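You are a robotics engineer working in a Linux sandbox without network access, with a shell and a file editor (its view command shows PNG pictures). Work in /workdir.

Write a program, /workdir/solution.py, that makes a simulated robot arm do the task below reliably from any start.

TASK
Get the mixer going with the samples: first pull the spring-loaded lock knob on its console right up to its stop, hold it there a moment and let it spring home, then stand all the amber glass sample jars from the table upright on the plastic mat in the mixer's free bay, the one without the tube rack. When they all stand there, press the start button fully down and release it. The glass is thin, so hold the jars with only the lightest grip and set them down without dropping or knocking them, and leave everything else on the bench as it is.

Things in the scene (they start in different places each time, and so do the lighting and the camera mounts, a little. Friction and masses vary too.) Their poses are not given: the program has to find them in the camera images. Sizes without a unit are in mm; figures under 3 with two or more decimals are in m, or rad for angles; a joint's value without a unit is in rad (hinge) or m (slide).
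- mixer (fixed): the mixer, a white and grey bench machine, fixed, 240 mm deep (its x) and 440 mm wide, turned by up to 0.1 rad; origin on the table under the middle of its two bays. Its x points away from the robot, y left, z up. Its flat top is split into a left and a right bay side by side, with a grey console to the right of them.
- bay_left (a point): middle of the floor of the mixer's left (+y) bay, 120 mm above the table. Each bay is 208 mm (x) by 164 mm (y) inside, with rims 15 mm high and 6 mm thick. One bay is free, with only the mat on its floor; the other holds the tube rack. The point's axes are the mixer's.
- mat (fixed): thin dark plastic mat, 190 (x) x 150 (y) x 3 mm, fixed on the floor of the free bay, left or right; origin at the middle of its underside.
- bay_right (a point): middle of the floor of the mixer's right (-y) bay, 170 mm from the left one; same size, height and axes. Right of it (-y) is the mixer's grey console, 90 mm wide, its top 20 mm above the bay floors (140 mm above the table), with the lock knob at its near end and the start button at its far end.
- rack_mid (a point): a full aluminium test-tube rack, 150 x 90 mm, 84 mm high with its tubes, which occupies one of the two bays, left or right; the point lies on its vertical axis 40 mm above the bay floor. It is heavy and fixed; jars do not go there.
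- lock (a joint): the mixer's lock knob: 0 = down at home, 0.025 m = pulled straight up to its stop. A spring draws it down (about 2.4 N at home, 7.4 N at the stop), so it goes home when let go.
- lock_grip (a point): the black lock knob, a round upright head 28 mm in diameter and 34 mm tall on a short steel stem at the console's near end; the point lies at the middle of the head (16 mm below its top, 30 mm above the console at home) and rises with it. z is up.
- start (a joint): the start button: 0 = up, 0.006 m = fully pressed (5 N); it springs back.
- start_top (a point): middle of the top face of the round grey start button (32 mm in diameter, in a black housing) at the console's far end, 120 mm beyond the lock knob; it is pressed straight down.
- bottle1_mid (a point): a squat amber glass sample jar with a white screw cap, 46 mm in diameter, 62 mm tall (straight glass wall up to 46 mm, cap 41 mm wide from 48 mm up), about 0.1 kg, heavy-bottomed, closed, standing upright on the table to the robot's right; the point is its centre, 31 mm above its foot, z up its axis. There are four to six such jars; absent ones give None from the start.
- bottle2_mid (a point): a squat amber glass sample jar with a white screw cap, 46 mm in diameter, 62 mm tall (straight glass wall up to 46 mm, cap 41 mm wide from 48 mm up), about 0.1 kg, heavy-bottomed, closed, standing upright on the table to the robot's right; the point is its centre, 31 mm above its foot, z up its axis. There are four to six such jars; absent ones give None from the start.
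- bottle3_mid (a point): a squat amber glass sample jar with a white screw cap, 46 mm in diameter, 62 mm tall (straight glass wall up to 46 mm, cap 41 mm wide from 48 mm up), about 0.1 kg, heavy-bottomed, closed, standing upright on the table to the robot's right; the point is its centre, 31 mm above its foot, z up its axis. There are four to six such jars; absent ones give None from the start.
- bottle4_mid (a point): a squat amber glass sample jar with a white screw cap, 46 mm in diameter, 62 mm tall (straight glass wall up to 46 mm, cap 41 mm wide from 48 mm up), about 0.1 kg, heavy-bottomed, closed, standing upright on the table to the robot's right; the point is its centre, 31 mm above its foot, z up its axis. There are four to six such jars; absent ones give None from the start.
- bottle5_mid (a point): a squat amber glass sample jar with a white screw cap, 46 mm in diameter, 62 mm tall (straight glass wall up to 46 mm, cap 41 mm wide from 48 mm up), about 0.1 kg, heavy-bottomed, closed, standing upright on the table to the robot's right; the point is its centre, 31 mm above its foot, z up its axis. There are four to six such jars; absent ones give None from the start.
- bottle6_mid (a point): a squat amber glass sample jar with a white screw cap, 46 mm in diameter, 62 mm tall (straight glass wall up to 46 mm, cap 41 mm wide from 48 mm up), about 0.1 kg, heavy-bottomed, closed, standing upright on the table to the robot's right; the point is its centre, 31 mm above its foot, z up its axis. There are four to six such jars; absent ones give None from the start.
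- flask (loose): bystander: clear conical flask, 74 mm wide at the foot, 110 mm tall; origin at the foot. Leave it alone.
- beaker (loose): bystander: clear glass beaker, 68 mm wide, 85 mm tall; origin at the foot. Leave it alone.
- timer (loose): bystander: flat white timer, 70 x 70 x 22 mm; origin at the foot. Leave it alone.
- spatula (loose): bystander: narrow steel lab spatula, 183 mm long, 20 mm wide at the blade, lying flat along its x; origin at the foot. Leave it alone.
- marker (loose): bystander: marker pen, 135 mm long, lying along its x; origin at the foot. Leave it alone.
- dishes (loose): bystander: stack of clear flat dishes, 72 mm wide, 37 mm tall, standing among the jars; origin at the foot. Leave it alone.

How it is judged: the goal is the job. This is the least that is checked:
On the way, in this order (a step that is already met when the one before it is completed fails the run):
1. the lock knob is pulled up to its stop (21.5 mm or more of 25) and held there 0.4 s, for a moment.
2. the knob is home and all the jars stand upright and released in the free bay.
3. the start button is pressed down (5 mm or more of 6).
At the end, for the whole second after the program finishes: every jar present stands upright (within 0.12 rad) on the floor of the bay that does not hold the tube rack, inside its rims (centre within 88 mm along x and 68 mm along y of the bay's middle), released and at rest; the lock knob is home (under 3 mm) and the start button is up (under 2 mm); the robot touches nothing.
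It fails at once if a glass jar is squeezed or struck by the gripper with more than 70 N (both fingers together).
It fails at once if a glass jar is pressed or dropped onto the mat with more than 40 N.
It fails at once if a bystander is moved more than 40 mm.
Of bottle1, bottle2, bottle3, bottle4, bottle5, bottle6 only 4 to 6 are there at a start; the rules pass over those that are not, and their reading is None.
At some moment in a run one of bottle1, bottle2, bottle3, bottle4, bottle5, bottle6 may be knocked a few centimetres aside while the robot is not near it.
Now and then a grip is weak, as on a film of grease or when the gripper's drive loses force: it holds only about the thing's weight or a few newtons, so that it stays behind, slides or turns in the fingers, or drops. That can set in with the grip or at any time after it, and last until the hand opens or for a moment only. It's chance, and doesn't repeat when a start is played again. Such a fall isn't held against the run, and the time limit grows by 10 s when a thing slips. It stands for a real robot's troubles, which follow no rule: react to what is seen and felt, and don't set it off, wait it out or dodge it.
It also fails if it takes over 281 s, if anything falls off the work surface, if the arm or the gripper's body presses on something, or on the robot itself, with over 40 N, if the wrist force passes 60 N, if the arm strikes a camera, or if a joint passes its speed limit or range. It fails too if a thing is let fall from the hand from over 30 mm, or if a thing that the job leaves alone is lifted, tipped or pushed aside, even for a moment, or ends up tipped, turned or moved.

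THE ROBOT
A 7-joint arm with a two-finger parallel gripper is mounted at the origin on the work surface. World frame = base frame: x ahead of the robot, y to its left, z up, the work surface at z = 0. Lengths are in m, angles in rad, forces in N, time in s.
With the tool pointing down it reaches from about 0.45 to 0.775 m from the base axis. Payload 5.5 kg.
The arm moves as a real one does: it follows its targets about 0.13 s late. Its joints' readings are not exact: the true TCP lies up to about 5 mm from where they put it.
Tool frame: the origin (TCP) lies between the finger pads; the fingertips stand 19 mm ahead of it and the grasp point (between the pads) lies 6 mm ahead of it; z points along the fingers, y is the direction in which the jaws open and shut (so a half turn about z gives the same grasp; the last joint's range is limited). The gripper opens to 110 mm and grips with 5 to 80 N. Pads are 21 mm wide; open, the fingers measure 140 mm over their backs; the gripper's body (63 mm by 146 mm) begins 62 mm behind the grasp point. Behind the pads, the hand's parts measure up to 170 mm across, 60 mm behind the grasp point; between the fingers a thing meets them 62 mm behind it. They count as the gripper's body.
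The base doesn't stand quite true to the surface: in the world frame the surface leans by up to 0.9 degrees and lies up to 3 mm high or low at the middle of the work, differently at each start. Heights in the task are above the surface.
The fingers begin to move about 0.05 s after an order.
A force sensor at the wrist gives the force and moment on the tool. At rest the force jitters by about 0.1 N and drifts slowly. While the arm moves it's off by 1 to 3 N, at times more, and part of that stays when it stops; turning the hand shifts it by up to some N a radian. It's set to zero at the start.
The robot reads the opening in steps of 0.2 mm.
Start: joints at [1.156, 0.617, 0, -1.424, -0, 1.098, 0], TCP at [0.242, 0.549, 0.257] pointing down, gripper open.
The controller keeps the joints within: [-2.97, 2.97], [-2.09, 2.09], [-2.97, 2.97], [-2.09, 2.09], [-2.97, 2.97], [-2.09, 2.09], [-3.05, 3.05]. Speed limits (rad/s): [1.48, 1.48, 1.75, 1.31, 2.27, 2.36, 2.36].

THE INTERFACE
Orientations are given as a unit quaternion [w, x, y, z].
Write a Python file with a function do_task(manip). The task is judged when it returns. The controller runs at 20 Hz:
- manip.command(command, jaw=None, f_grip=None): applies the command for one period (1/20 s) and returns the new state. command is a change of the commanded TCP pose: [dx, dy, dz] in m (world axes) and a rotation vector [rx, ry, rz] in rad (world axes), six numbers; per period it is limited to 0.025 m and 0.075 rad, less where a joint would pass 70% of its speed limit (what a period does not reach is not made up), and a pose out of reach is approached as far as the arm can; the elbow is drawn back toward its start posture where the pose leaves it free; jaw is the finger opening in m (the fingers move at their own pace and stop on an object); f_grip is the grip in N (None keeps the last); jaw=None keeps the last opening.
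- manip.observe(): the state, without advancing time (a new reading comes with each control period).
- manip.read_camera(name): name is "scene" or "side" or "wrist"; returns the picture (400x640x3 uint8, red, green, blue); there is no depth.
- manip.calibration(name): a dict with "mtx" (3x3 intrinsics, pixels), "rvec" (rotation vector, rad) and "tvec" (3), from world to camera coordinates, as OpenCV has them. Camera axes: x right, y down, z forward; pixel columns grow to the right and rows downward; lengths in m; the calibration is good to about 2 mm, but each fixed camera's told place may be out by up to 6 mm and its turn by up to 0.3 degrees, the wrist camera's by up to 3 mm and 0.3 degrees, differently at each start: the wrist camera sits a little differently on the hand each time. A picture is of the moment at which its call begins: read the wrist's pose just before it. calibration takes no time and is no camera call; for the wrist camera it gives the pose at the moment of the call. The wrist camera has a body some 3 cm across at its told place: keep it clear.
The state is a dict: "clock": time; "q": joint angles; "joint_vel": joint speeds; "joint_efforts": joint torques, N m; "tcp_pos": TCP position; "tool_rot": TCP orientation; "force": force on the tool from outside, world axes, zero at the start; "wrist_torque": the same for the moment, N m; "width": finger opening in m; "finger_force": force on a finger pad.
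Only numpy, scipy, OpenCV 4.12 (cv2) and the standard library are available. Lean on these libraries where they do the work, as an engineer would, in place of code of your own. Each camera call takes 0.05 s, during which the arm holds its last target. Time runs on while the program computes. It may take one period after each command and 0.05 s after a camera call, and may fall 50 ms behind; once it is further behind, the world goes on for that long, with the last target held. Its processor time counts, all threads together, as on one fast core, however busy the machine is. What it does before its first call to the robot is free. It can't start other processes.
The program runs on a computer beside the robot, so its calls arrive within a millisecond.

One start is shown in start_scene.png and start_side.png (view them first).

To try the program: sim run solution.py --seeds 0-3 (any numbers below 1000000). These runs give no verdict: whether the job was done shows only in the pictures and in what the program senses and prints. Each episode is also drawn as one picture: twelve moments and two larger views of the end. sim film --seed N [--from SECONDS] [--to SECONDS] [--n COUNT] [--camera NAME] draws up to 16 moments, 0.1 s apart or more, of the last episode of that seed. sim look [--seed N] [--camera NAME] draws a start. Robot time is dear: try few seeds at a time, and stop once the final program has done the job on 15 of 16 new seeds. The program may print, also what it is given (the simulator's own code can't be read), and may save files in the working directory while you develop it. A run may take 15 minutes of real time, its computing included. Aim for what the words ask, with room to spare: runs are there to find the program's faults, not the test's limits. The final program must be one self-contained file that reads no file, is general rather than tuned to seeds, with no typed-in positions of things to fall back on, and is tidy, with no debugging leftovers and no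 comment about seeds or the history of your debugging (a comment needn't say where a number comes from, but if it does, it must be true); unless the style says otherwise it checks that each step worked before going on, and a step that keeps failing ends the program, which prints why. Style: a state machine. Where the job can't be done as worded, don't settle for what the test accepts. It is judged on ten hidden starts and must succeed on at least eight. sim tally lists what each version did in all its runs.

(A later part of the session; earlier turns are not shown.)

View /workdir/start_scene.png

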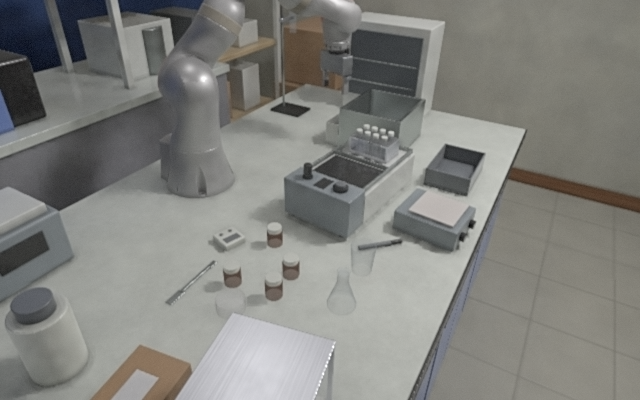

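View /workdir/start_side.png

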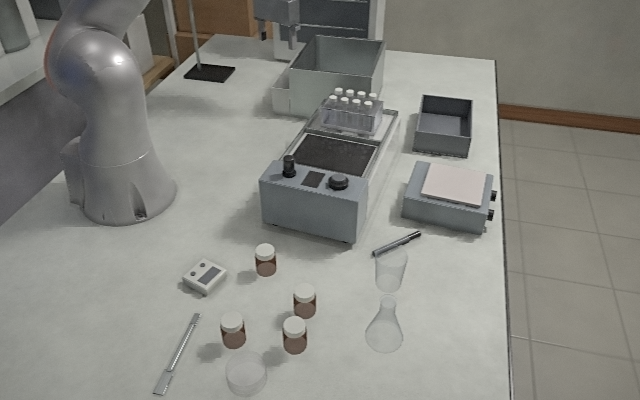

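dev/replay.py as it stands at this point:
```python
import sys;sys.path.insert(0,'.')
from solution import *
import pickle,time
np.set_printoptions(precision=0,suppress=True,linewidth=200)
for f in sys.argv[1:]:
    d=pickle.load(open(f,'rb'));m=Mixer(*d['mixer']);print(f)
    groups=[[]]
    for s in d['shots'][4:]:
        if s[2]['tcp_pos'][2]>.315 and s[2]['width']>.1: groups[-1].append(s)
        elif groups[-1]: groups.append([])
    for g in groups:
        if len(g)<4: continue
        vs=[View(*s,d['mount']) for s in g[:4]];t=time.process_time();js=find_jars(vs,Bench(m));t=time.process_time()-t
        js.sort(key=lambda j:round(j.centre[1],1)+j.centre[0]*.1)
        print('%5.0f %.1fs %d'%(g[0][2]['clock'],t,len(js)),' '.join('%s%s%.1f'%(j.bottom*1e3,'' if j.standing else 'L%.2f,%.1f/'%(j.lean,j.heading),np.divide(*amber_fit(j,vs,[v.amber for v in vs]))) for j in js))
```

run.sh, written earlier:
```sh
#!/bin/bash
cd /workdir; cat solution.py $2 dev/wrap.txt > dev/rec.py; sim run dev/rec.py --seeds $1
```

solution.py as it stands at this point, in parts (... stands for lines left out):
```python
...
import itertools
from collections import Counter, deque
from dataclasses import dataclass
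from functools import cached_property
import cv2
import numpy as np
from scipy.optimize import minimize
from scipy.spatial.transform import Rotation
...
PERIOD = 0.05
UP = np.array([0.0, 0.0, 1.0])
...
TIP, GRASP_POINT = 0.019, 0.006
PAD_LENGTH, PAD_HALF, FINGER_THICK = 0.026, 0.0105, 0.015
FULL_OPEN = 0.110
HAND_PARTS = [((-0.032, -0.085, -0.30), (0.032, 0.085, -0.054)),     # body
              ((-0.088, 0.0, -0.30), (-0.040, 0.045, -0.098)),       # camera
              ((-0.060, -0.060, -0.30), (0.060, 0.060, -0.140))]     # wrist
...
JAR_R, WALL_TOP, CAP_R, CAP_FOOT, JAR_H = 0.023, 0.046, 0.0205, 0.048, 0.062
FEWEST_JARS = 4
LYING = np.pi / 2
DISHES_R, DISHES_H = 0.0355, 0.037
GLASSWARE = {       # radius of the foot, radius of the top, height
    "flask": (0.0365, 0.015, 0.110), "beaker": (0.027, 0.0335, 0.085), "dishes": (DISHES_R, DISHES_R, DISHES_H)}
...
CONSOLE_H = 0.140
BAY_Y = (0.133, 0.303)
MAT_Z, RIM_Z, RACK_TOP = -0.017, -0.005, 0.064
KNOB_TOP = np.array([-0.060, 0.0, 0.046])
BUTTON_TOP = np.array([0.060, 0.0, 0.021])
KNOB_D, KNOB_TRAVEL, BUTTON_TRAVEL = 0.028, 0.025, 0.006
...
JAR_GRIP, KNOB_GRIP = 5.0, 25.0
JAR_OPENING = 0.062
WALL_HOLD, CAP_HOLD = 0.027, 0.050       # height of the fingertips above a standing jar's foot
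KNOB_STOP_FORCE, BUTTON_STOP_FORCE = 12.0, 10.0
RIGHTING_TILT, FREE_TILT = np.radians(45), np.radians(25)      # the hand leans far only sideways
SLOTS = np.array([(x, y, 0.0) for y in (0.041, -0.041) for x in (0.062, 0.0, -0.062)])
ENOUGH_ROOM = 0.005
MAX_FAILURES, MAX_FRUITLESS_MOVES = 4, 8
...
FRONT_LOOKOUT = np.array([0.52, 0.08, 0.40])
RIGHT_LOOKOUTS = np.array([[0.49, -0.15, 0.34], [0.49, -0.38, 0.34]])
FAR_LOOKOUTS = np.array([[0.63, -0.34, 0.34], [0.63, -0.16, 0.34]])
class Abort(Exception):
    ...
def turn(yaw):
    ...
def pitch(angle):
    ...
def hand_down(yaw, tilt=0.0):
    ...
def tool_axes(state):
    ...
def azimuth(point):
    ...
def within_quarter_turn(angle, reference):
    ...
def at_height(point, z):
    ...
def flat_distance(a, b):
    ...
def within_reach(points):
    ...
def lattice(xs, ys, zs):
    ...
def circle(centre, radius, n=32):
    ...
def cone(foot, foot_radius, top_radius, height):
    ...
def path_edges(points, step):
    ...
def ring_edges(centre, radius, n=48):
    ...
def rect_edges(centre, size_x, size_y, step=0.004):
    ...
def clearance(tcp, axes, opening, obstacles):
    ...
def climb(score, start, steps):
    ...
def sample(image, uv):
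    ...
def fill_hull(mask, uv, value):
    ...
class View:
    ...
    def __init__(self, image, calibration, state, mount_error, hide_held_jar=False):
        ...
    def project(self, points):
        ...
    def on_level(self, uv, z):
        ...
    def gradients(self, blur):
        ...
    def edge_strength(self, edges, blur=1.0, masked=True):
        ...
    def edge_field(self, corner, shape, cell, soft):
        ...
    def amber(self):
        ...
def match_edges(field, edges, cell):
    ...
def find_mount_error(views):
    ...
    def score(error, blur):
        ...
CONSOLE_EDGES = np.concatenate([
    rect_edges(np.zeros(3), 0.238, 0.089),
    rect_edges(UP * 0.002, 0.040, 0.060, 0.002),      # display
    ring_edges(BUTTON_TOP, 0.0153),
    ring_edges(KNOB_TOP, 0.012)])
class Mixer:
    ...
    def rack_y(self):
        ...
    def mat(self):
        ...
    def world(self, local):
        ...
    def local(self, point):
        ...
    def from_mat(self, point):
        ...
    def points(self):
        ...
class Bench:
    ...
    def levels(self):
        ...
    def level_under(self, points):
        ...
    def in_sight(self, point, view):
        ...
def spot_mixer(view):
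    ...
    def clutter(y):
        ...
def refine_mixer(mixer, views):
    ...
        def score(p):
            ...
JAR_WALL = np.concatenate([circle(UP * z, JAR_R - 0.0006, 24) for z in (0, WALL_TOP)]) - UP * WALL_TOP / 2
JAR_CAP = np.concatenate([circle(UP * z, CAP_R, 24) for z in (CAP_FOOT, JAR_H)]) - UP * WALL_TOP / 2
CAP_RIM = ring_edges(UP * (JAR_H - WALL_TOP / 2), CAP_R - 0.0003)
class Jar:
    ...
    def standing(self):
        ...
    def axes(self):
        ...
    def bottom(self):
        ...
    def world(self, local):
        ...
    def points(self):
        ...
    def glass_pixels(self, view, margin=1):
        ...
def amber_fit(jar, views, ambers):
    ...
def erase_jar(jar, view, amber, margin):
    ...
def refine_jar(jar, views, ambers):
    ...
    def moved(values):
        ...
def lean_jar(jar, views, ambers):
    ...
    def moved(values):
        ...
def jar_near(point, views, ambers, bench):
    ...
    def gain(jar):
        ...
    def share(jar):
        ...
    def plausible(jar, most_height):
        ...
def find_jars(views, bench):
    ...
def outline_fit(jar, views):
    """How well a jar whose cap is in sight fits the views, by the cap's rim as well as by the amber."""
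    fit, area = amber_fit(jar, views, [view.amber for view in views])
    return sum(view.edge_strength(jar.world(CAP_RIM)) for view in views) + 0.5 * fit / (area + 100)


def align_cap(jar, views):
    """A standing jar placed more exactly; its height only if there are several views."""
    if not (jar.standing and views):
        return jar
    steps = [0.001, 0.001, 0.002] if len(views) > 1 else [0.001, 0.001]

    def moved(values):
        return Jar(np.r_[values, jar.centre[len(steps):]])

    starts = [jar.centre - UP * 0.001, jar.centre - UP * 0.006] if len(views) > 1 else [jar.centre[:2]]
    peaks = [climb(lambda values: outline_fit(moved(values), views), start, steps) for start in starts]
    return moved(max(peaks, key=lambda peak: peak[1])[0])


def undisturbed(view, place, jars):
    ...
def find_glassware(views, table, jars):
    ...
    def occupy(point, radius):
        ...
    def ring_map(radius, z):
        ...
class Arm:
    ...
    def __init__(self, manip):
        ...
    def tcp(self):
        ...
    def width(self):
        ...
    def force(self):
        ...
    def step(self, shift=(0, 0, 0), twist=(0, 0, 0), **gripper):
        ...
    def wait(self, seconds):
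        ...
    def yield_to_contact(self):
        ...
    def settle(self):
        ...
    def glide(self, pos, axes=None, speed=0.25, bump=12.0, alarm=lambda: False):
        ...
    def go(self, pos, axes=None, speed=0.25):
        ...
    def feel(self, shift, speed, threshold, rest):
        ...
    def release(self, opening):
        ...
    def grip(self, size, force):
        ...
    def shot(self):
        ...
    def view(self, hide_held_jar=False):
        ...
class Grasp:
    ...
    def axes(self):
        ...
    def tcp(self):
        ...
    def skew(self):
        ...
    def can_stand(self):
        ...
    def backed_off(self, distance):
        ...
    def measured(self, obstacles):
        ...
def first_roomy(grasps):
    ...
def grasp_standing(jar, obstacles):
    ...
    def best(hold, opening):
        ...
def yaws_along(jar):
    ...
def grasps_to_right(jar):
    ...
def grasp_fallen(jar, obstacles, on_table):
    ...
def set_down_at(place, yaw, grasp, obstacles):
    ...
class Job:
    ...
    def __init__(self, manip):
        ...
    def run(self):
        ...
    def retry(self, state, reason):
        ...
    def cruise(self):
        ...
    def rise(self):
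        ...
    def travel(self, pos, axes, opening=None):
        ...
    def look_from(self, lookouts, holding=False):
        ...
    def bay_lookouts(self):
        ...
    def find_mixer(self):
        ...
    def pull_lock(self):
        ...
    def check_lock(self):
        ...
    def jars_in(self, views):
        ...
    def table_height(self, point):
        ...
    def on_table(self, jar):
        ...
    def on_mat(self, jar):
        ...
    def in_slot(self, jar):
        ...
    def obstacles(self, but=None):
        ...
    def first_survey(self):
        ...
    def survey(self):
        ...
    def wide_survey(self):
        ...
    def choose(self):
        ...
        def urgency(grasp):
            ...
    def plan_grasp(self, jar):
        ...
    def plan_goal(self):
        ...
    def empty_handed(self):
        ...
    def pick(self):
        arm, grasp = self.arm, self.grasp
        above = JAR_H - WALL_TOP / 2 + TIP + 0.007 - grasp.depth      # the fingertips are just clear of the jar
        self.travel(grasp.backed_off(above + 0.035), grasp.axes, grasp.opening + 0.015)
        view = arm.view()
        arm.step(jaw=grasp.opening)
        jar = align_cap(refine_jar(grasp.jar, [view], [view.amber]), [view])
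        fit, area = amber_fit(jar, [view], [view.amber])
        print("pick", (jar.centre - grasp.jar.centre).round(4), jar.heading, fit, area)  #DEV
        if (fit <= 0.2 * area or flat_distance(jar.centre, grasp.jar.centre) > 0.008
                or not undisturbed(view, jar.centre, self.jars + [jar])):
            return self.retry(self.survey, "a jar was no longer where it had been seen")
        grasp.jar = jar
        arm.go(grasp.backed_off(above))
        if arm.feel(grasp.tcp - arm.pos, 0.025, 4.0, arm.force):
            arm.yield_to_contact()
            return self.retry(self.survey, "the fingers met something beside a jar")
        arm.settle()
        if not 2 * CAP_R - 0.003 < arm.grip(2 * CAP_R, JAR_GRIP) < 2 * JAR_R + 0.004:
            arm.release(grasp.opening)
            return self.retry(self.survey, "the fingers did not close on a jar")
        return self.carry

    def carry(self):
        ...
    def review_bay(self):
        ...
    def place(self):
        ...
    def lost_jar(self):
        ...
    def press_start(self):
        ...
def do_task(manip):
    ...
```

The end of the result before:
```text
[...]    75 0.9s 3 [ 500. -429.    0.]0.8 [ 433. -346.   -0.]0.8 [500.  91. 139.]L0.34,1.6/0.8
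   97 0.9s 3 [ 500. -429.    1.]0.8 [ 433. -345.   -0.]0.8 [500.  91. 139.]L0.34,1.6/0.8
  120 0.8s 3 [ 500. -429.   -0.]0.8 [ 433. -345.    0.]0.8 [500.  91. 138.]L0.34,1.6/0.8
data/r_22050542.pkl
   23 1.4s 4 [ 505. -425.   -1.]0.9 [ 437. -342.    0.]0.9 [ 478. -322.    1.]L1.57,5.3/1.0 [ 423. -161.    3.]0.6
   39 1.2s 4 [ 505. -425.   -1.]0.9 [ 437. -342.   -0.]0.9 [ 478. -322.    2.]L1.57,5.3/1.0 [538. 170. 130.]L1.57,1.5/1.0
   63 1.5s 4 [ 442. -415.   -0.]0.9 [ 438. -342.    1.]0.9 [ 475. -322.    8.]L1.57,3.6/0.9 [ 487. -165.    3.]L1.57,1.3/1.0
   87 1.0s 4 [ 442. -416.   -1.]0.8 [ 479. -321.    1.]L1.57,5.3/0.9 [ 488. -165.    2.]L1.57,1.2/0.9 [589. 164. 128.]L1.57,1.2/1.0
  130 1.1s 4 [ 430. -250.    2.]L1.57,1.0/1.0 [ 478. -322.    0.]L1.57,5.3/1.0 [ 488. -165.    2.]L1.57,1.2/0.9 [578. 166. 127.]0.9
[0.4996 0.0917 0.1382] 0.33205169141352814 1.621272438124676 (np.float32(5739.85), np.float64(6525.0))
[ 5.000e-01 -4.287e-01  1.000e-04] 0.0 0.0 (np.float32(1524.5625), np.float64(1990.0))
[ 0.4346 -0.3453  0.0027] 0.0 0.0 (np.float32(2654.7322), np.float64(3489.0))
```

```bash
cd /workdir; cat > dev/t7.py <<'E'
import sys;sys.path.insert(0,'.')
from solution import *
import pickle
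np.set_printoptions(precision=2,suppress=True,linewidth=200)
T=[]
def cap_edges():
    z0,z1=CAP_FOOT-WALL_TOP/2,JAR_H-WALL_TOP/2
    return np.concatenate([CAP_RIM]+[path_edges(np.array([[0,s*CAP_R,z0],[0,s*CAP_R,z1]]),.001) for s in (1,-1)])
for f,a,b,c,h in (('22050542',108,112.2,(.478,-.322,.024),5.3),('22050542',60,64.6,(.478,-.322,.024),5.3),('22050542',150,154.6,(.478,-.322,.024),5.3),('22050542',150,154.6,(.43,-.25,.024),1.03),('22050542',150,154.6,(.488,-.164,.024),1.24),('22050542',135,141,(.488,-.164,.024),1.24),('22050542',44,50,(.538,.17,.153),1.5),('22050542',39,43.4,(.538,.17,.153),1.5),('21999560',135,140,(.425,-.348,.023),.28),('21999560',158,165,(.462,-.345,.023),.93),('21999560',150,157.2,(.462,-.345,.023),.93),('21999560',128,134.1,(.425,-.348,.023),.28)):
    d=pickle.load(open('data/r_%s.pkl'%f,'rb'));B=Bench(Mixer(*d['mixer']));c=np.array(c)
    vs=[View(*s,d['mount']) for s in d['shots'] if a<=s[2]['clock']<=b];vs=[v for v in vs if B.in_sight(c,v)];am=[v.amber for v in vs]
    js=[refine_jar(Jar(c,LYING,h+k*np.pi/2),vs,am) for k in range(4)]
    print(len(vs),np.array([j.heading-h for j in js]),np.array([amber_fit(j,vs,am)[0]/amber_fit(js[0],vs,am)[1] for j in js]),np.array([np.mean([v.edge_strength(j.world(cap_edges())) for v in vs]) for j in js]))
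    v=vs[-1];u=v.project(c);im=np.uint8(v.image[...,::-1]).copy()
    T.append(cv2.resize(cv2.getRectSubPix(im,(160,160),tuple(u)),None,fx=2,fy=2))
cv2.imwrite('a.png',np.vstack([np.hstack(T[i:i+4]) for i in (0,4,8)]))
E
python3 dev/t7.py
```

View /workdir/a.png

```text
2 [-0.02  1.56  3.13  4.71] [0.96 0.79 0.91 0.76] [0.44 0.07 0.11 0.08]
2 [-0.    1.51  3.14  4.6 ] [0.96 0.89 0.91 0.97] [0.47 0.11 0.11 0.33]
2 [-0.03  1.56  3.12  4.64] [0.95 0.79 0.9  0.75] [0.44 0.08 0.12 0.09]
2 [0.   1.53 3.13 4.77] [0.95 0.77 0.87 0.79] [0.4  0.27 0.23 0.23]
2 [0.01 1.62 3.15 4.76] [0.96 0.79 0.89 0.83] [0.66 0.17 0.12 0.22]
1 [0.   1.57 3.14 4.71] [0.99 0.85 0.9  0.85] [0.58 0.1  0.23 0.14]
1 [0.01 1.56 3.13 4.7 ] [1.   0.88 0.92 0.88] [0.64 0.06 0.13 0.06]
2 [0.01 1.56 3.15 4.7 ] [0.99 0.88 0.92 0.88] [0.7  0.15 0.08 0.1 ]
1 [0.01 1.57 3.15 4.71] [1.   0.84 0.93 0.84] [0.33 0.09 0.19 0.09]
1 [0.01 1.58 3.17 4.74] [0.99 0.88 0.8  0.87] [0.5  0.08 0.16 0.07]
2 [-0.01  1.57  3.16  4.73] [0.97 0.79 0.85 0.79] [0.46 0.06 0.16 0.08]
2 [0.03 1.48 3.16 4.73] [0.97 0.84 0.85 0.78] [0.42 0.07 0.17 0.09]
```

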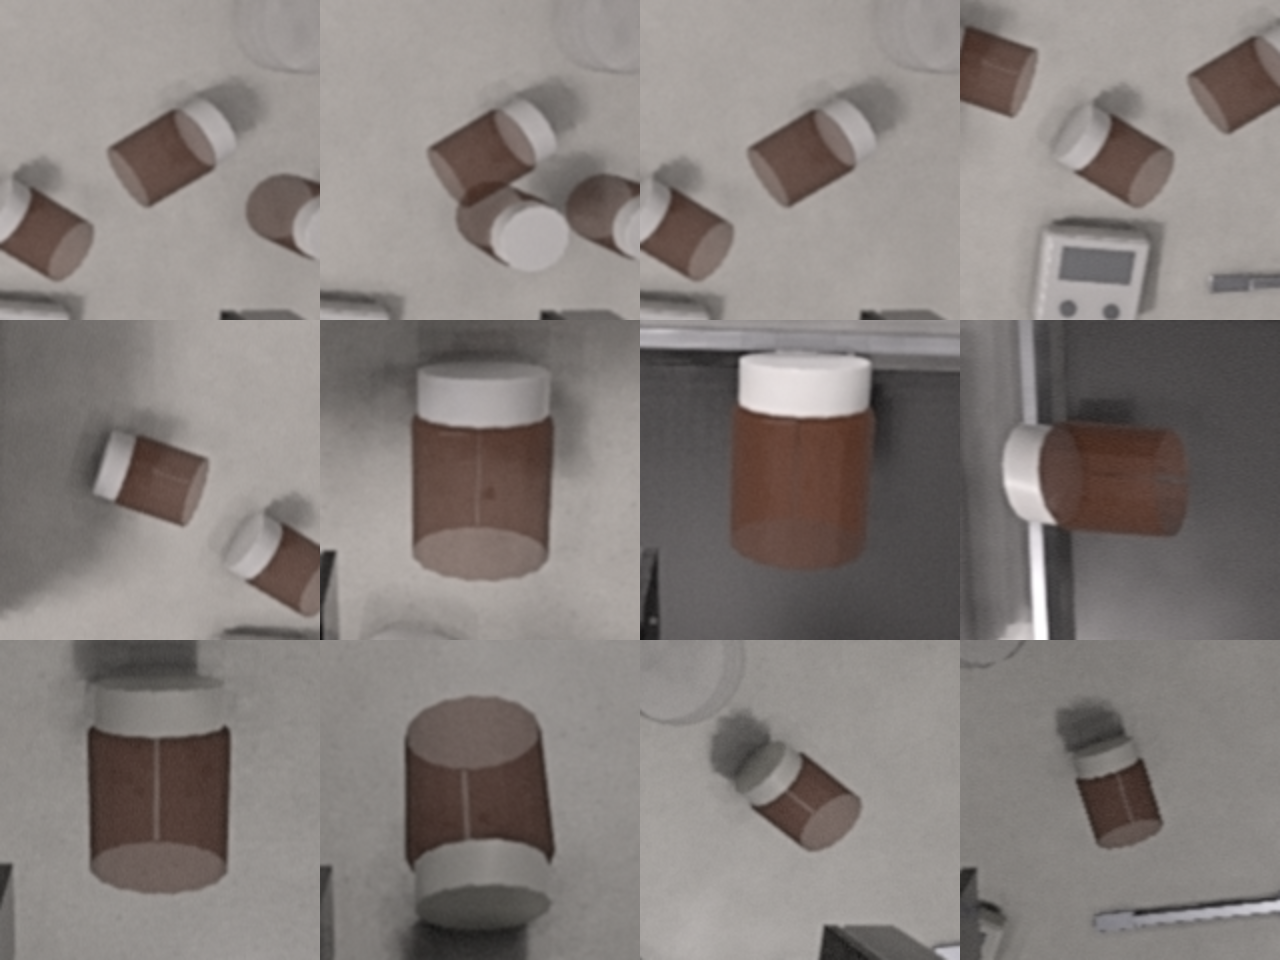

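```bash
cd /workdir; python3 - <<'E'
s=open('solution.py').read()
def rep(a,b,n=1):
    global s
    assert s.count(a)==n,(a,s.count(a))
    s=s.replace(a,b)
rep('''    """A standing jar placed more exactly; its height only if there are several views."""
    if not (jar.standing and views):
        return jar
''','''    """The jar's pose settled by its cap: which way it lies, or exactly where it stands."""
    if jar.lean == LYING:
        ambers = [view.amber for view in views]
        turned = [refine_jar(Jar(jar.centre, LYING, jar.heading + k * np.pi / 2), views, ambers) for k in range(4)]
        return max(turned, key=lambda each: outline_fit(each, views))
    if not (jar.standing and views):
        return jar
''')
rep('"""How well a jar whose cap is in sight fits the views','"""How well a jar fits the views')
rep('''flat_distance(jar.centre, grasp.jar.centre) > 0.008
''','''flat_distance(jar.centre, grasp.jar.centre) > 0.008
                or jar.axes[:, 2] @ grasp.jar.axes[:, 2] < 0.97
''')
rep('''        grasp.jar = jar
''','''        grasp.jar.centre = jar.centre
''')
open('solution.py','w').write(s)
E
python3 dev/replay.py data/r_22050542.pkl; sed -i 's/self.todo=.*; return/self.todo=[-.01] if self.mixer.free_y>.2 else [-.2,.08]; return/' dev/drop.txt; dev/run.sh 0,8,5 dev/drop.txt | grep -vE '^           \[[^L]*$|  (carry|place|choose|pick)$' | cut -c1-200
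```

```text
data/r_22050542.pkl
   23 1.7s 4 [ 505. -425.   -1.]0.9 [ 437. -342.    0.]0.9 [ 478. -322.    1.]L1.57,5.3/1.0 [ 423. -161.    3.]0.6
   39 2.0s 4 [ 505. -425.   -1.]0.9 [ 437. -342.   -0.]0.9 [ 478. -322.    2.]L1.57,5.3/1.0 [538. 170. 130.]L1.57,1.5/1.0
   63 2.3s 4 [ 442. -415.   -0.]0.9 [ 438. -342.    1.]0.9 [ 478. -322.    1.]L1.57,5.3/1.0 [ 487. -165.    3.]L1.57,1.3/1.0
   87 2.4s 4 [ 442. -416.   -1.]0.8 [ 478. -322.    0.]L1.57,5.3/0.9 [ 488. -165.    2.]L1.57,1.2/0.9 [588. 164. 129.]L1.57,1.2/1.0
  130 1.9s 4 [ 430. -250.    2.]L1.57,1.0/0.9 [ 478. -322.    0.]L1.57,5.3/1.0 [ 488. -165.    2.]L1.57,1.2/0.9 [578. 166. 127.]0.9
seed 0: ran (197.29 s, 5.74 s of it while the program computed)
  peaks (forces smoothed over 0.04 s; joint_speed as a share of its limit): {'wrist_N': 19.18, 'joint_speed': 0.66}
  printed:
       0.0 s  find_mixer
    Mixer(origin=array([ 0.50241083, -0.00319826,  0.14177375]), yaw=np.float64(-0.08421855798459679), free_y=0.133) 0.6707970022414478 [-0.00319932  0.0012522   0.0008296 ]
       6.3 s  first_survey
    dishes 1.2881726 [ 0.56  -0.344  0.001]
    flask 1.0359404 [ 0.726 -0.266  0.001]
    beaker 0.9752481 [ 0.69  -0.121  0.001]
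    plan [ 0.554 -0.17   0.002] yaw 0.00 tilt 0.00 depth 0.023 open 0.062 room 0.029 | [0.579 0.165 0.125] yaw -0.08 tilt 0.00 depth 0.023 open 0.060 room 0.015 |
    pick [ 0.001  -0.0009  0.    ] 0.0 1260.2394 1346.0
    DROP 20.4 [ 0.06714355 -0.1627445   0.11805274]
      20.8 s  lost_jar
              a jar slipped from the fingers
      21.1 s  survey
    plan [ 0.553 -0.161  0.002] yaw 0.00 tilt 0.00 depth 0.023 open 0.062 room 0.021 | [0.579 0.165 0.125] yaw -0.08 tilt 0.00 depth 0.023 open 0.060 room 0.015 |
    pick [ 0.0011 -0.0014  0.    ] 0.0 1291.1084 1361.0
    DROP 33.4417 [0.06310387 0.08692989 0.13190044]
      33.8 s  lost_jar
              a jar slipped from the fingers
      34.2 s  survey
           [0.5656 0.1709 0.1357] LEAN 1.57 1.65 [0.0483 0.0458 0.0109]
    plan [0.566 0.171 0.136] yaw 1.65 tilt 0.00 depth 0.008 open 0.062 room 0.014 | [ 0.496 -0.256  0.001] yaw 1.09 tilt 0.00 depth 0.008 open 0.060 room -0.001 |
    pick [0.     0.0009 0.    ] 1.6456686672633227 4732.113 5417.0
    place True [ 0.     -0.0001  0.0074] [0.4 0.3 3.4] 0.04545
      55.9 s  survey
           [ 0.4964 -0.2521  0.0011] LEAN 1.57 1.12 
    plan [ 0.423 -0.161  0.002] yaw 0.00 tilt 0.00 depth 0.023 open 0.062 room 0.031 | [0.579 0.165 0.125] yaw -0.08 tilt 0.00 depth 0.023 open 0.060 room 0.015 |
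    pick [ 0.0005 -0.0005  0.    ] 0.0 1245.5411 1354.0
    place True [0.0001 0.0001 0.0025] [-1.2  0.2  7. ] 0.04545
      74.8 s  survey
           [ 0.4968 -0.2522  0.0011] LEAN 1.57 1.10 
    plan [ 0.439 -0.341  0.001] yaw -0.70 tilt 0.00 depth 0.023 open 0.062 room 0.018 | [0.517 0.17  0.125] yaw -0.08 tilt 0.00 depth 0.023 open 0.060 room 0.015 |
    pick [ 0.0009 -0.0006  0.    ] 0.0 1210.0713 1344.0
    place True [0.     0.0001 0.0026] [-1.6 -0.7  9. ] 0.04545
      96.3 s  survey
           [ 0.497  -0.2521  0.0011] LEAN 1.57 1.10 
    plan [ 0.442 -0.416  0.   ] yaw 0.00 tilt 0.00 depth 0.023 open 0.062 room 0.075 | [0.455 0.175 0.125] yaw -0.08 tilt 0.00 depth 0.023 open 0.060 room 0.015 |
    pick [ 0.0004 -0.0016  0.    ] 0.0 1286.7511 1366.0
    place True [0.     0.0001 0.0025] [-1.8 -0.5  9.9] 0.045899999999999996
     117.9 s  survey
           [ 0.497  -0.2521  0.0011] LEAN 1.57 1.10 
    plan [ 0.497 -0.252  0.001] yaw 1.10 tilt 0.00 depth 0.008 open 0.062 room 0.032 | [ 0.464 -0.293  0.001] yaw 1.01 tilt 0.00 depth 0.008 open 0.060 room 0.027 |
    pick [-0.0004 -0.0011  0.    ] 1.103495033479154 5279.848 5397.0
    place True [-0.     -0.0001 -0.0002] [-1.   0.6 10.6] 0.04545
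     139.5 s  survey
           [ 0.4631 -0.2912  0.0009] LEAN 1.57 1.00 
    plan [ 0.463 -0.291  0.001] yaw 1.00 tilt 0.79 depth 0.010 open 0.062 room 0.008 | [ 0.464 -0.293  0.001] yaw 1.01 tilt -0.79 depth 0.010 open 0.060 room 0.028 |
    pick [-0.0002 -0.004   0.    ] 7.287156223502133 2244.2192 2268.0
    place True [ 0.      0.     -0.0011] [-0.3 -0.6  4.1] 0.04545
     161.2 s  survey
    plan [ 0.462 -0.294  0.001] yaw 0.00 tilt 0.00 depth 0.023 open 0.062 room 0.052 | [0.572 0.083 0.125] yaw -0.08 tilt 0.00 depth 0.023 open 0.060 room 0.010 |
    pick [ 0.001  -0.0004  0.    ] 0.0 1208.1901 1342.0
    place True [0.     0.0001 0.0019] [-1.   0.5  4. ] 0.045899999999999996
     180.6 s  survey
     187.8 s  press_start
    button 0.002213840881630569 [-5.8  1.  18.2] 0.006086293783283708
    Done.
    data/r_22102216.pkl
seed 8: ran (152.21 s, 5.91 s of it while the program computed)
  peaks (forces smoothed over 0.04 s; joint_speed as a share of its limit): {'wrist_N': 7.82, 'joint_speed': 0.69}
  printed:
       0.0 s  find_mixer
    Mixer(origin=array([0.5246896 , 0.03208725, 0.13992934]), yaw=np.float64(0.06421534746343158), free_y=0.303) 0.6638015893281214 [-0.00242519 -0.00091579  0.00050922]
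       6.3 s  first_survey
    dishes 1.4295533 [ 0.545 -0.262 -0.001]
    beaker 1.3430269 [ 0.711 -0.109 -0.001]
    flask 1.0642716 [ 0.713 -0.283 -0.001]
    plan [ 0.556 -0.165 -0.003] yaw 0.00 tilt 0.00 depth 0.023 open 0.062 room 0.015 | [0.564 0.379 0.123] yaw 0.06 tilt 0.00 depth 0.023 open 0.060 room 0.015 |
    pick [0.0001 0.0004 0.    ] 0.0 1248.4382 1323.0
    DROP 22.3333 [0.03476241 0.00061132 0.14989835]
      22.7 s  lost_jar
              a jar slipped from the fingers
      23.1 s  survey
           [0.5498 0.0947 0.1388] LEAN 0.30 1.55 [ 0.0291 -0.2421  0.0159]
    plan [ 0.43  -0.193 -0.001] yaw 0.00 tilt 0.00 depth 0.023 open 0.062 room 0.057 | [0.564 0.379 0.123] yaw 0.06 tilt 0.00 depth 0.023 open 0.060 room 0.015 |
    pick [0.0002 0.0005 0.    ] 0.0 1242.4424 1310.0
    place True [ 0.      0.     -0.0029] [ 0.  -0.1  2. ] 0.045899999999999996
      46.6 s  survey
           [0.5499 0.0946 0.1397] LEAN 0.28 1.61 [ 0.0292 -0.2422  0.0168]
    plan [0.55  0.095 0.14 ] yaw 1.61 tilt 0.28 depth 0.032 open 0.054 room 0.003 | [0.503 0.375 0.123] yaw 0.06 tilt 0.00 depth 0.032 open 0.052 room 0.017 |
    pick [0.001 0.002 0.   ] 1.6261685372926147 -323.9397 1322.0
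              a jar was no longer where it had been seen
      57.4 s  survey
           [0.5501 0.0946 0.1392] LEAN 0.29 1.56 [ 0.0293 -0.2423  0.0162]
    plan [0.55  0.095 0.139] yaw 1.56 tilt 0.29 depth 0.032 open 0.054 room 0.002 | [0.503 0.375 0.123] yaw 0.06 tilt 0.00 depth 0.032 open 0.052 room 0.017 |
    pick [0.001  0.0016 0.    ] 1.6502281223047202 -398.31555 1276.0
              a jar was no longer where it had been seen
      69.1 s  survey
           [0.5497 0.0949 0.1389] LEAN 0.28 1.57 [ 0.029  -0.2419  0.016 ]
    plan [0.55  0.095 0.139] yaw 1.57 tilt 0.28 depth 0.020 open 0.054 room 0.002 | [0.503 0.375 0.123] yaw 0.06 tilt 0.00 depth 0.020 open 0.052 room 0.012 |
    pick [0.001 0.001 0.   ] 1.6035366164399625 -377.0214 1315.0
              a jar was no longer where it had been seen
      80.8 s  survey
           [0.5497 0.0948 0.1393] LEAN 0.29 1.54 [ 0.029  -0.242   0.0164]
    plan [ 0.433 -0.345 -0.   ] yaw 0.00 tilt 0.00 depth 0.023 open 0.062 room 0.040 | [0.503 0.375 0.123] yaw 0.06 tilt 0.00 depth 0.023 open 0.060 room 0.015 |
    pick [0.0015 0.0005 0.    ] 0.0 1178.9615 1295.0
    place True [ 0.      0.0001 -0.002 ] [-1.1 -0.2  7.1] 0.04545
     106.2 s  survey
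           [0.5499 0.0946 0.1389] LEAN 0.29 1.59 [ 0.0291 -0.2422  0.016 ]
    plan [0.55  0.095 0.139] yaw 1.59 tilt 0.29 depth 0.020 open 0.054 room 0.002 | [0.441 0.371 0.123] yaw 0.06 tilt 0.00 depth 0.020 open 0.052 room 0.012 |
    pick [0.0011 0.0012 0.    ] 1.611408333984612 -372.35983 1335.0
              a jar was no longer where it had been seen
     116.6 s  survey
           [0.5499 0.0947 0.1392] LEAN 0.28 1.55 [ 0.0292 -0.2422  0.0163]
    plan [0.55  0.095 0.139] yaw 1.55 tilt 0.28 depth 0.020 open 0.054 room 0.001 | [0.441 0.371 0.123] yaw 0.06 tilt 0.00 depth 0.020 open 0.052 room 0.012 |
    pick [0.0011 0.0015 0.    ] 1.628408636445869 -371.9729 1292.0
              a jar was no longer where it had been seen
     128.2 s  survey
           [0.5498 0.0949 0.1389] LEAN 0.27 1.54 [ 0.0291 -0.2419  0.016 ]
    plan [0.55  0.095 0.139] yaw 1.54 tilt 0.27 depth 0.032 open 0.054 room 0.001 | [0.441 0.371 0.123] yaw 0.06 tilt 0.00 depth 0.032 open 0.052 room 0.017 |
    pick [0.0011 0.0015 0.    ] 1.6351158214087593 -363.04706 1281.0
              a jar was no longer where it had been seen
     139.5 s  survey
           [0.5498 0.0947 0.1392] LEAN 0.28 1.59 [ 0.0291 -0.2421  0.0162]
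    plan [0.55  0.095 0.139] yaw 1.59 tilt 0.28 depth 0.032 open 0.054 room 0.002 | [0.441 0.371 0.123] yaw 0.06 tilt 0.00 depth 0.032 open 0.052 room 0.016 |
    pick [0.0009 0.0016 0.    ] 1.6470404252771322 -350.94238 1296.0
    Stopped in pick: a jar was no longer where it had been seen, 4 times.
    data/r_22101373.pkl
seed 5: ran (175.37 s, 6.57 s of it while the program computed)
  peaks (forces smoothed over 0.04 s; joint_speed as a share of its limit): {'wrist_N': 9.54, 'joint_speed': 0.68}
  printed:
       0.0 s  find_mixer
    Mixer(origin=array([0.52141593, 0.02137945, 0.14090989]), yaw=np.float64(-0.040044310631609), free_y=0.303) 0.6552007114571237 [ 0.00026883  0.0009061  -0.00183795]
       6.2 s  first_survey
    beaker 1.4097224 [ 0.723 -0.12  -0.004]
    dishes 1.2589499 [ 0.443 -0.158 -0.004]
    flask 1.0500026 [ 0.707 -0.291 -0.004]
    plan [ 0.554 -0.163 -0.002] yaw 0.00 tilt 0.00 depth 0.023 open 0.062 room 0.051 | [0.597 0.363 0.124] yaw -0.04 tilt 0.00 depth 0.023 open 0.060 room 0.015 |
    pick [ 0.0005 -0.0001  0.    ] 0.0 1108.449 1235.0
    DROP 22.0167 [0.04808159 0.00155286 0.14989967]
      22.4 s  lost_jar
              a jar slipped from the fingers
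      22.8 s  survey
           [0.5737 0.0784 0.141 ] LEAN 0.35 1.50 [ 0.0499 -0.2439  0.0171]
    plan [0.574 0.078 0.141] yaw 1.50 tilt 0.35 depth 0.032 open 0.062 room 0.001 | [0.597 0.363 0.124] yaw -0.04 tilt 0.00 depth 0.032 open 0.060 room 0.018 |
    pick [0.0004 0.0018 0.    ] 1.525250697931604 -363.45978 1230.0
              a jar was no longer where it had been seen
      32.7 s  survey
           [0.5736 0.0788 0.1407] LEAN 0.36 1.49 [ 0.0499 -0.2436  0.0168]
    plan [ 0.429 -0.248 -0.004] yaw 0.52 tilt 0.00 depth 0.023 open 0.062 room 0.018 | [0.597 0.363 0.124] yaw -0.04 tilt 0.00 depth 0.023 open 0.060 room 0.015 |
    pick [ 0.0006 -0.0002  0.    ] 0.0 1164.9181 1251.0
    place True [0.0001 0.0001 0.0031] [-0.6 -0.1  5.8] 0.04545
      57.2 s  survey
           [0.579  0.0788 0.1406] LEAN 0.35 1.49 [ 0.0552 -0.2433  0.0167]
    plan [ 0.553 -0.352 -0.005] yaw 0.00 tilt 0.00 depth 0.023 open 0.062 room 0.039 | [0.535 0.365 0.124] yaw -0.04 tilt 0.00 depth 0.023 open 0.060 room 0.015 |
    pick [ 0.0008 -0.0023  0.    ] 0.0 1114.3271 1285.0
      71.2 s  lost_jar
              a jar slipped from the fingers
      71.6 s  survey
           [0.579  0.0788 0.1406] LEAN 0.35 1.49 [ 0.0552 -0.2433  0.0167]
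    plan [ 0.556 -0.353 -0.005] yaw 0.00 tilt 0.00 depth 0.023 open 0.062 room 0.040 | [0.535 0.365 0.124] yaw -0.04 tilt 0.00 depth 0.023 open 0.060 room 0.015 |
    pick [ 0.0008 -0.002   0.    ] 0.0 1097.276 1273.0
      82.7 s  lost_jar
              a jar slipped from the fingers
      83.1 s  survey
           [0.579  0.0788 0.1406] LEAN 0.35 1.49 [ 0.0552 -0.2433  0.0167]
    plan [ 0.554 -0.354 -0.005] yaw 0.00 tilt 0.00 depth 0.023 open 0.062 room 0.040 | [0.535 0.365 0.124] yaw -0.04 tilt 0.00 depth 0.023 open 0.060 room 0.015 |
    pick [ 0.0019 -0.0015  0.    ] 0.0 1081.2163 1234.0
    place True [0.     0.0001 0.0034] [-1.  -0.7  8.3] 0.04545
     103.5 s  survey
           [0.579  0.0788 0.1402] LEAN 0.35 1.48 [ 0.0553 -0.2433  0.0163]
    plan [ 0.492 -0.444 -0.005] yaw 0.00 tilt 0.00 depth 0.023 open 0.062 room 0.156 | [0.473 0.368 0.124] yaw -0.04 tilt 0.00 depth 0.023 open 0.060 room 0.015 |
    pick [ 0.0003 -0.0015  0.    ] 0.0 1174.3922 1278.0
    place True [0.     0.0001 0.0038] [-1.5 -1.1  9.4] 0.045899999999999996
     127.2 s  survey
           [0.579  0.0789 0.1401] LEAN 0.36 1.49 [ 0.0552 -0.2432  0.0162]
    plan [0.579 0.079 0.14 ] yaw 1.49 tilt 0.36 depth 0.032 open 0.054 room 0.000 | [0.594 0.281 0.124] yaw -0.04 tilt 0.00 depth 0.032 open 0.052 room 0.017 |
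    pick [0.0005 0.0005 0.    ] 1.5391282146436707 -448.23077 1242.0
              a jar was no longer where it had been seen
     139.8 s  survey
           [0.579  0.0786 0.1405] LEAN 0.35 1.51 [ 0.0553 -0.2435  0.0165]
    plan [0.579 0.079 0.14 ] yaw 1.51 tilt 0.35 depth 0.020 open 0.054 room 0.001 | [0.594 0.281 0.124] yaw -0.04 tilt 0.00 depth 0.020 open 0.052 room 0.012 |
    pick [0.0005 0.0011 0.    ] 1.514247482748353 -399.16653 1247.0
              a jar was no longer where it had been seen
     151.2 s  survey
           [0.5792 0.0789 0.1406] LEAN 0.34 1.51 [ 0.0554 -0.2432  0.0167]
    plan [0.579 0.079 0.141] yaw 1.51 tilt 0.34 depth 0.020 open 0.054 room 0.001 | [0.594 0.281 0.124] yaw -0.04 tilt 0.00 depth 0.020 open 0.052 room 0.012 |
    pick [0.0006 0.0013 0.    ] 1.5587696043205053 -398.2047 1219.0
              a jar was no longer where it had been seen
     162.7 s  survey
           [0.5792 0.0788 0.1405] LEAN 0.35 1.50 [ 0.0554 -0.2433  0.0166]
    plan [0.579 0.079 0.141] yaw 1.50 tilt 0.35 depth 0.020 open 0.054 room 0.001 | [0.594 0.281 0.124] yaw -0.04 tilt 0.00 depth 0.020 open 0.052 room 0.012 |
    pick [0.0003 0.0005 0.    ] 1.536117987855873 -415.0305 1231.0
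    Stopped in pick: a jar was no longer where it had been seen, 4 times.
    data/r_22104541.pkl
seed 0 drawn, picture: /workdir/pics/film_22_0.png
seed 5 drawn, picture: /workdir/pics/film_22_5.png
seed 8 drawn, picture: /workdir/pics/film_22_8.png
3 run
```

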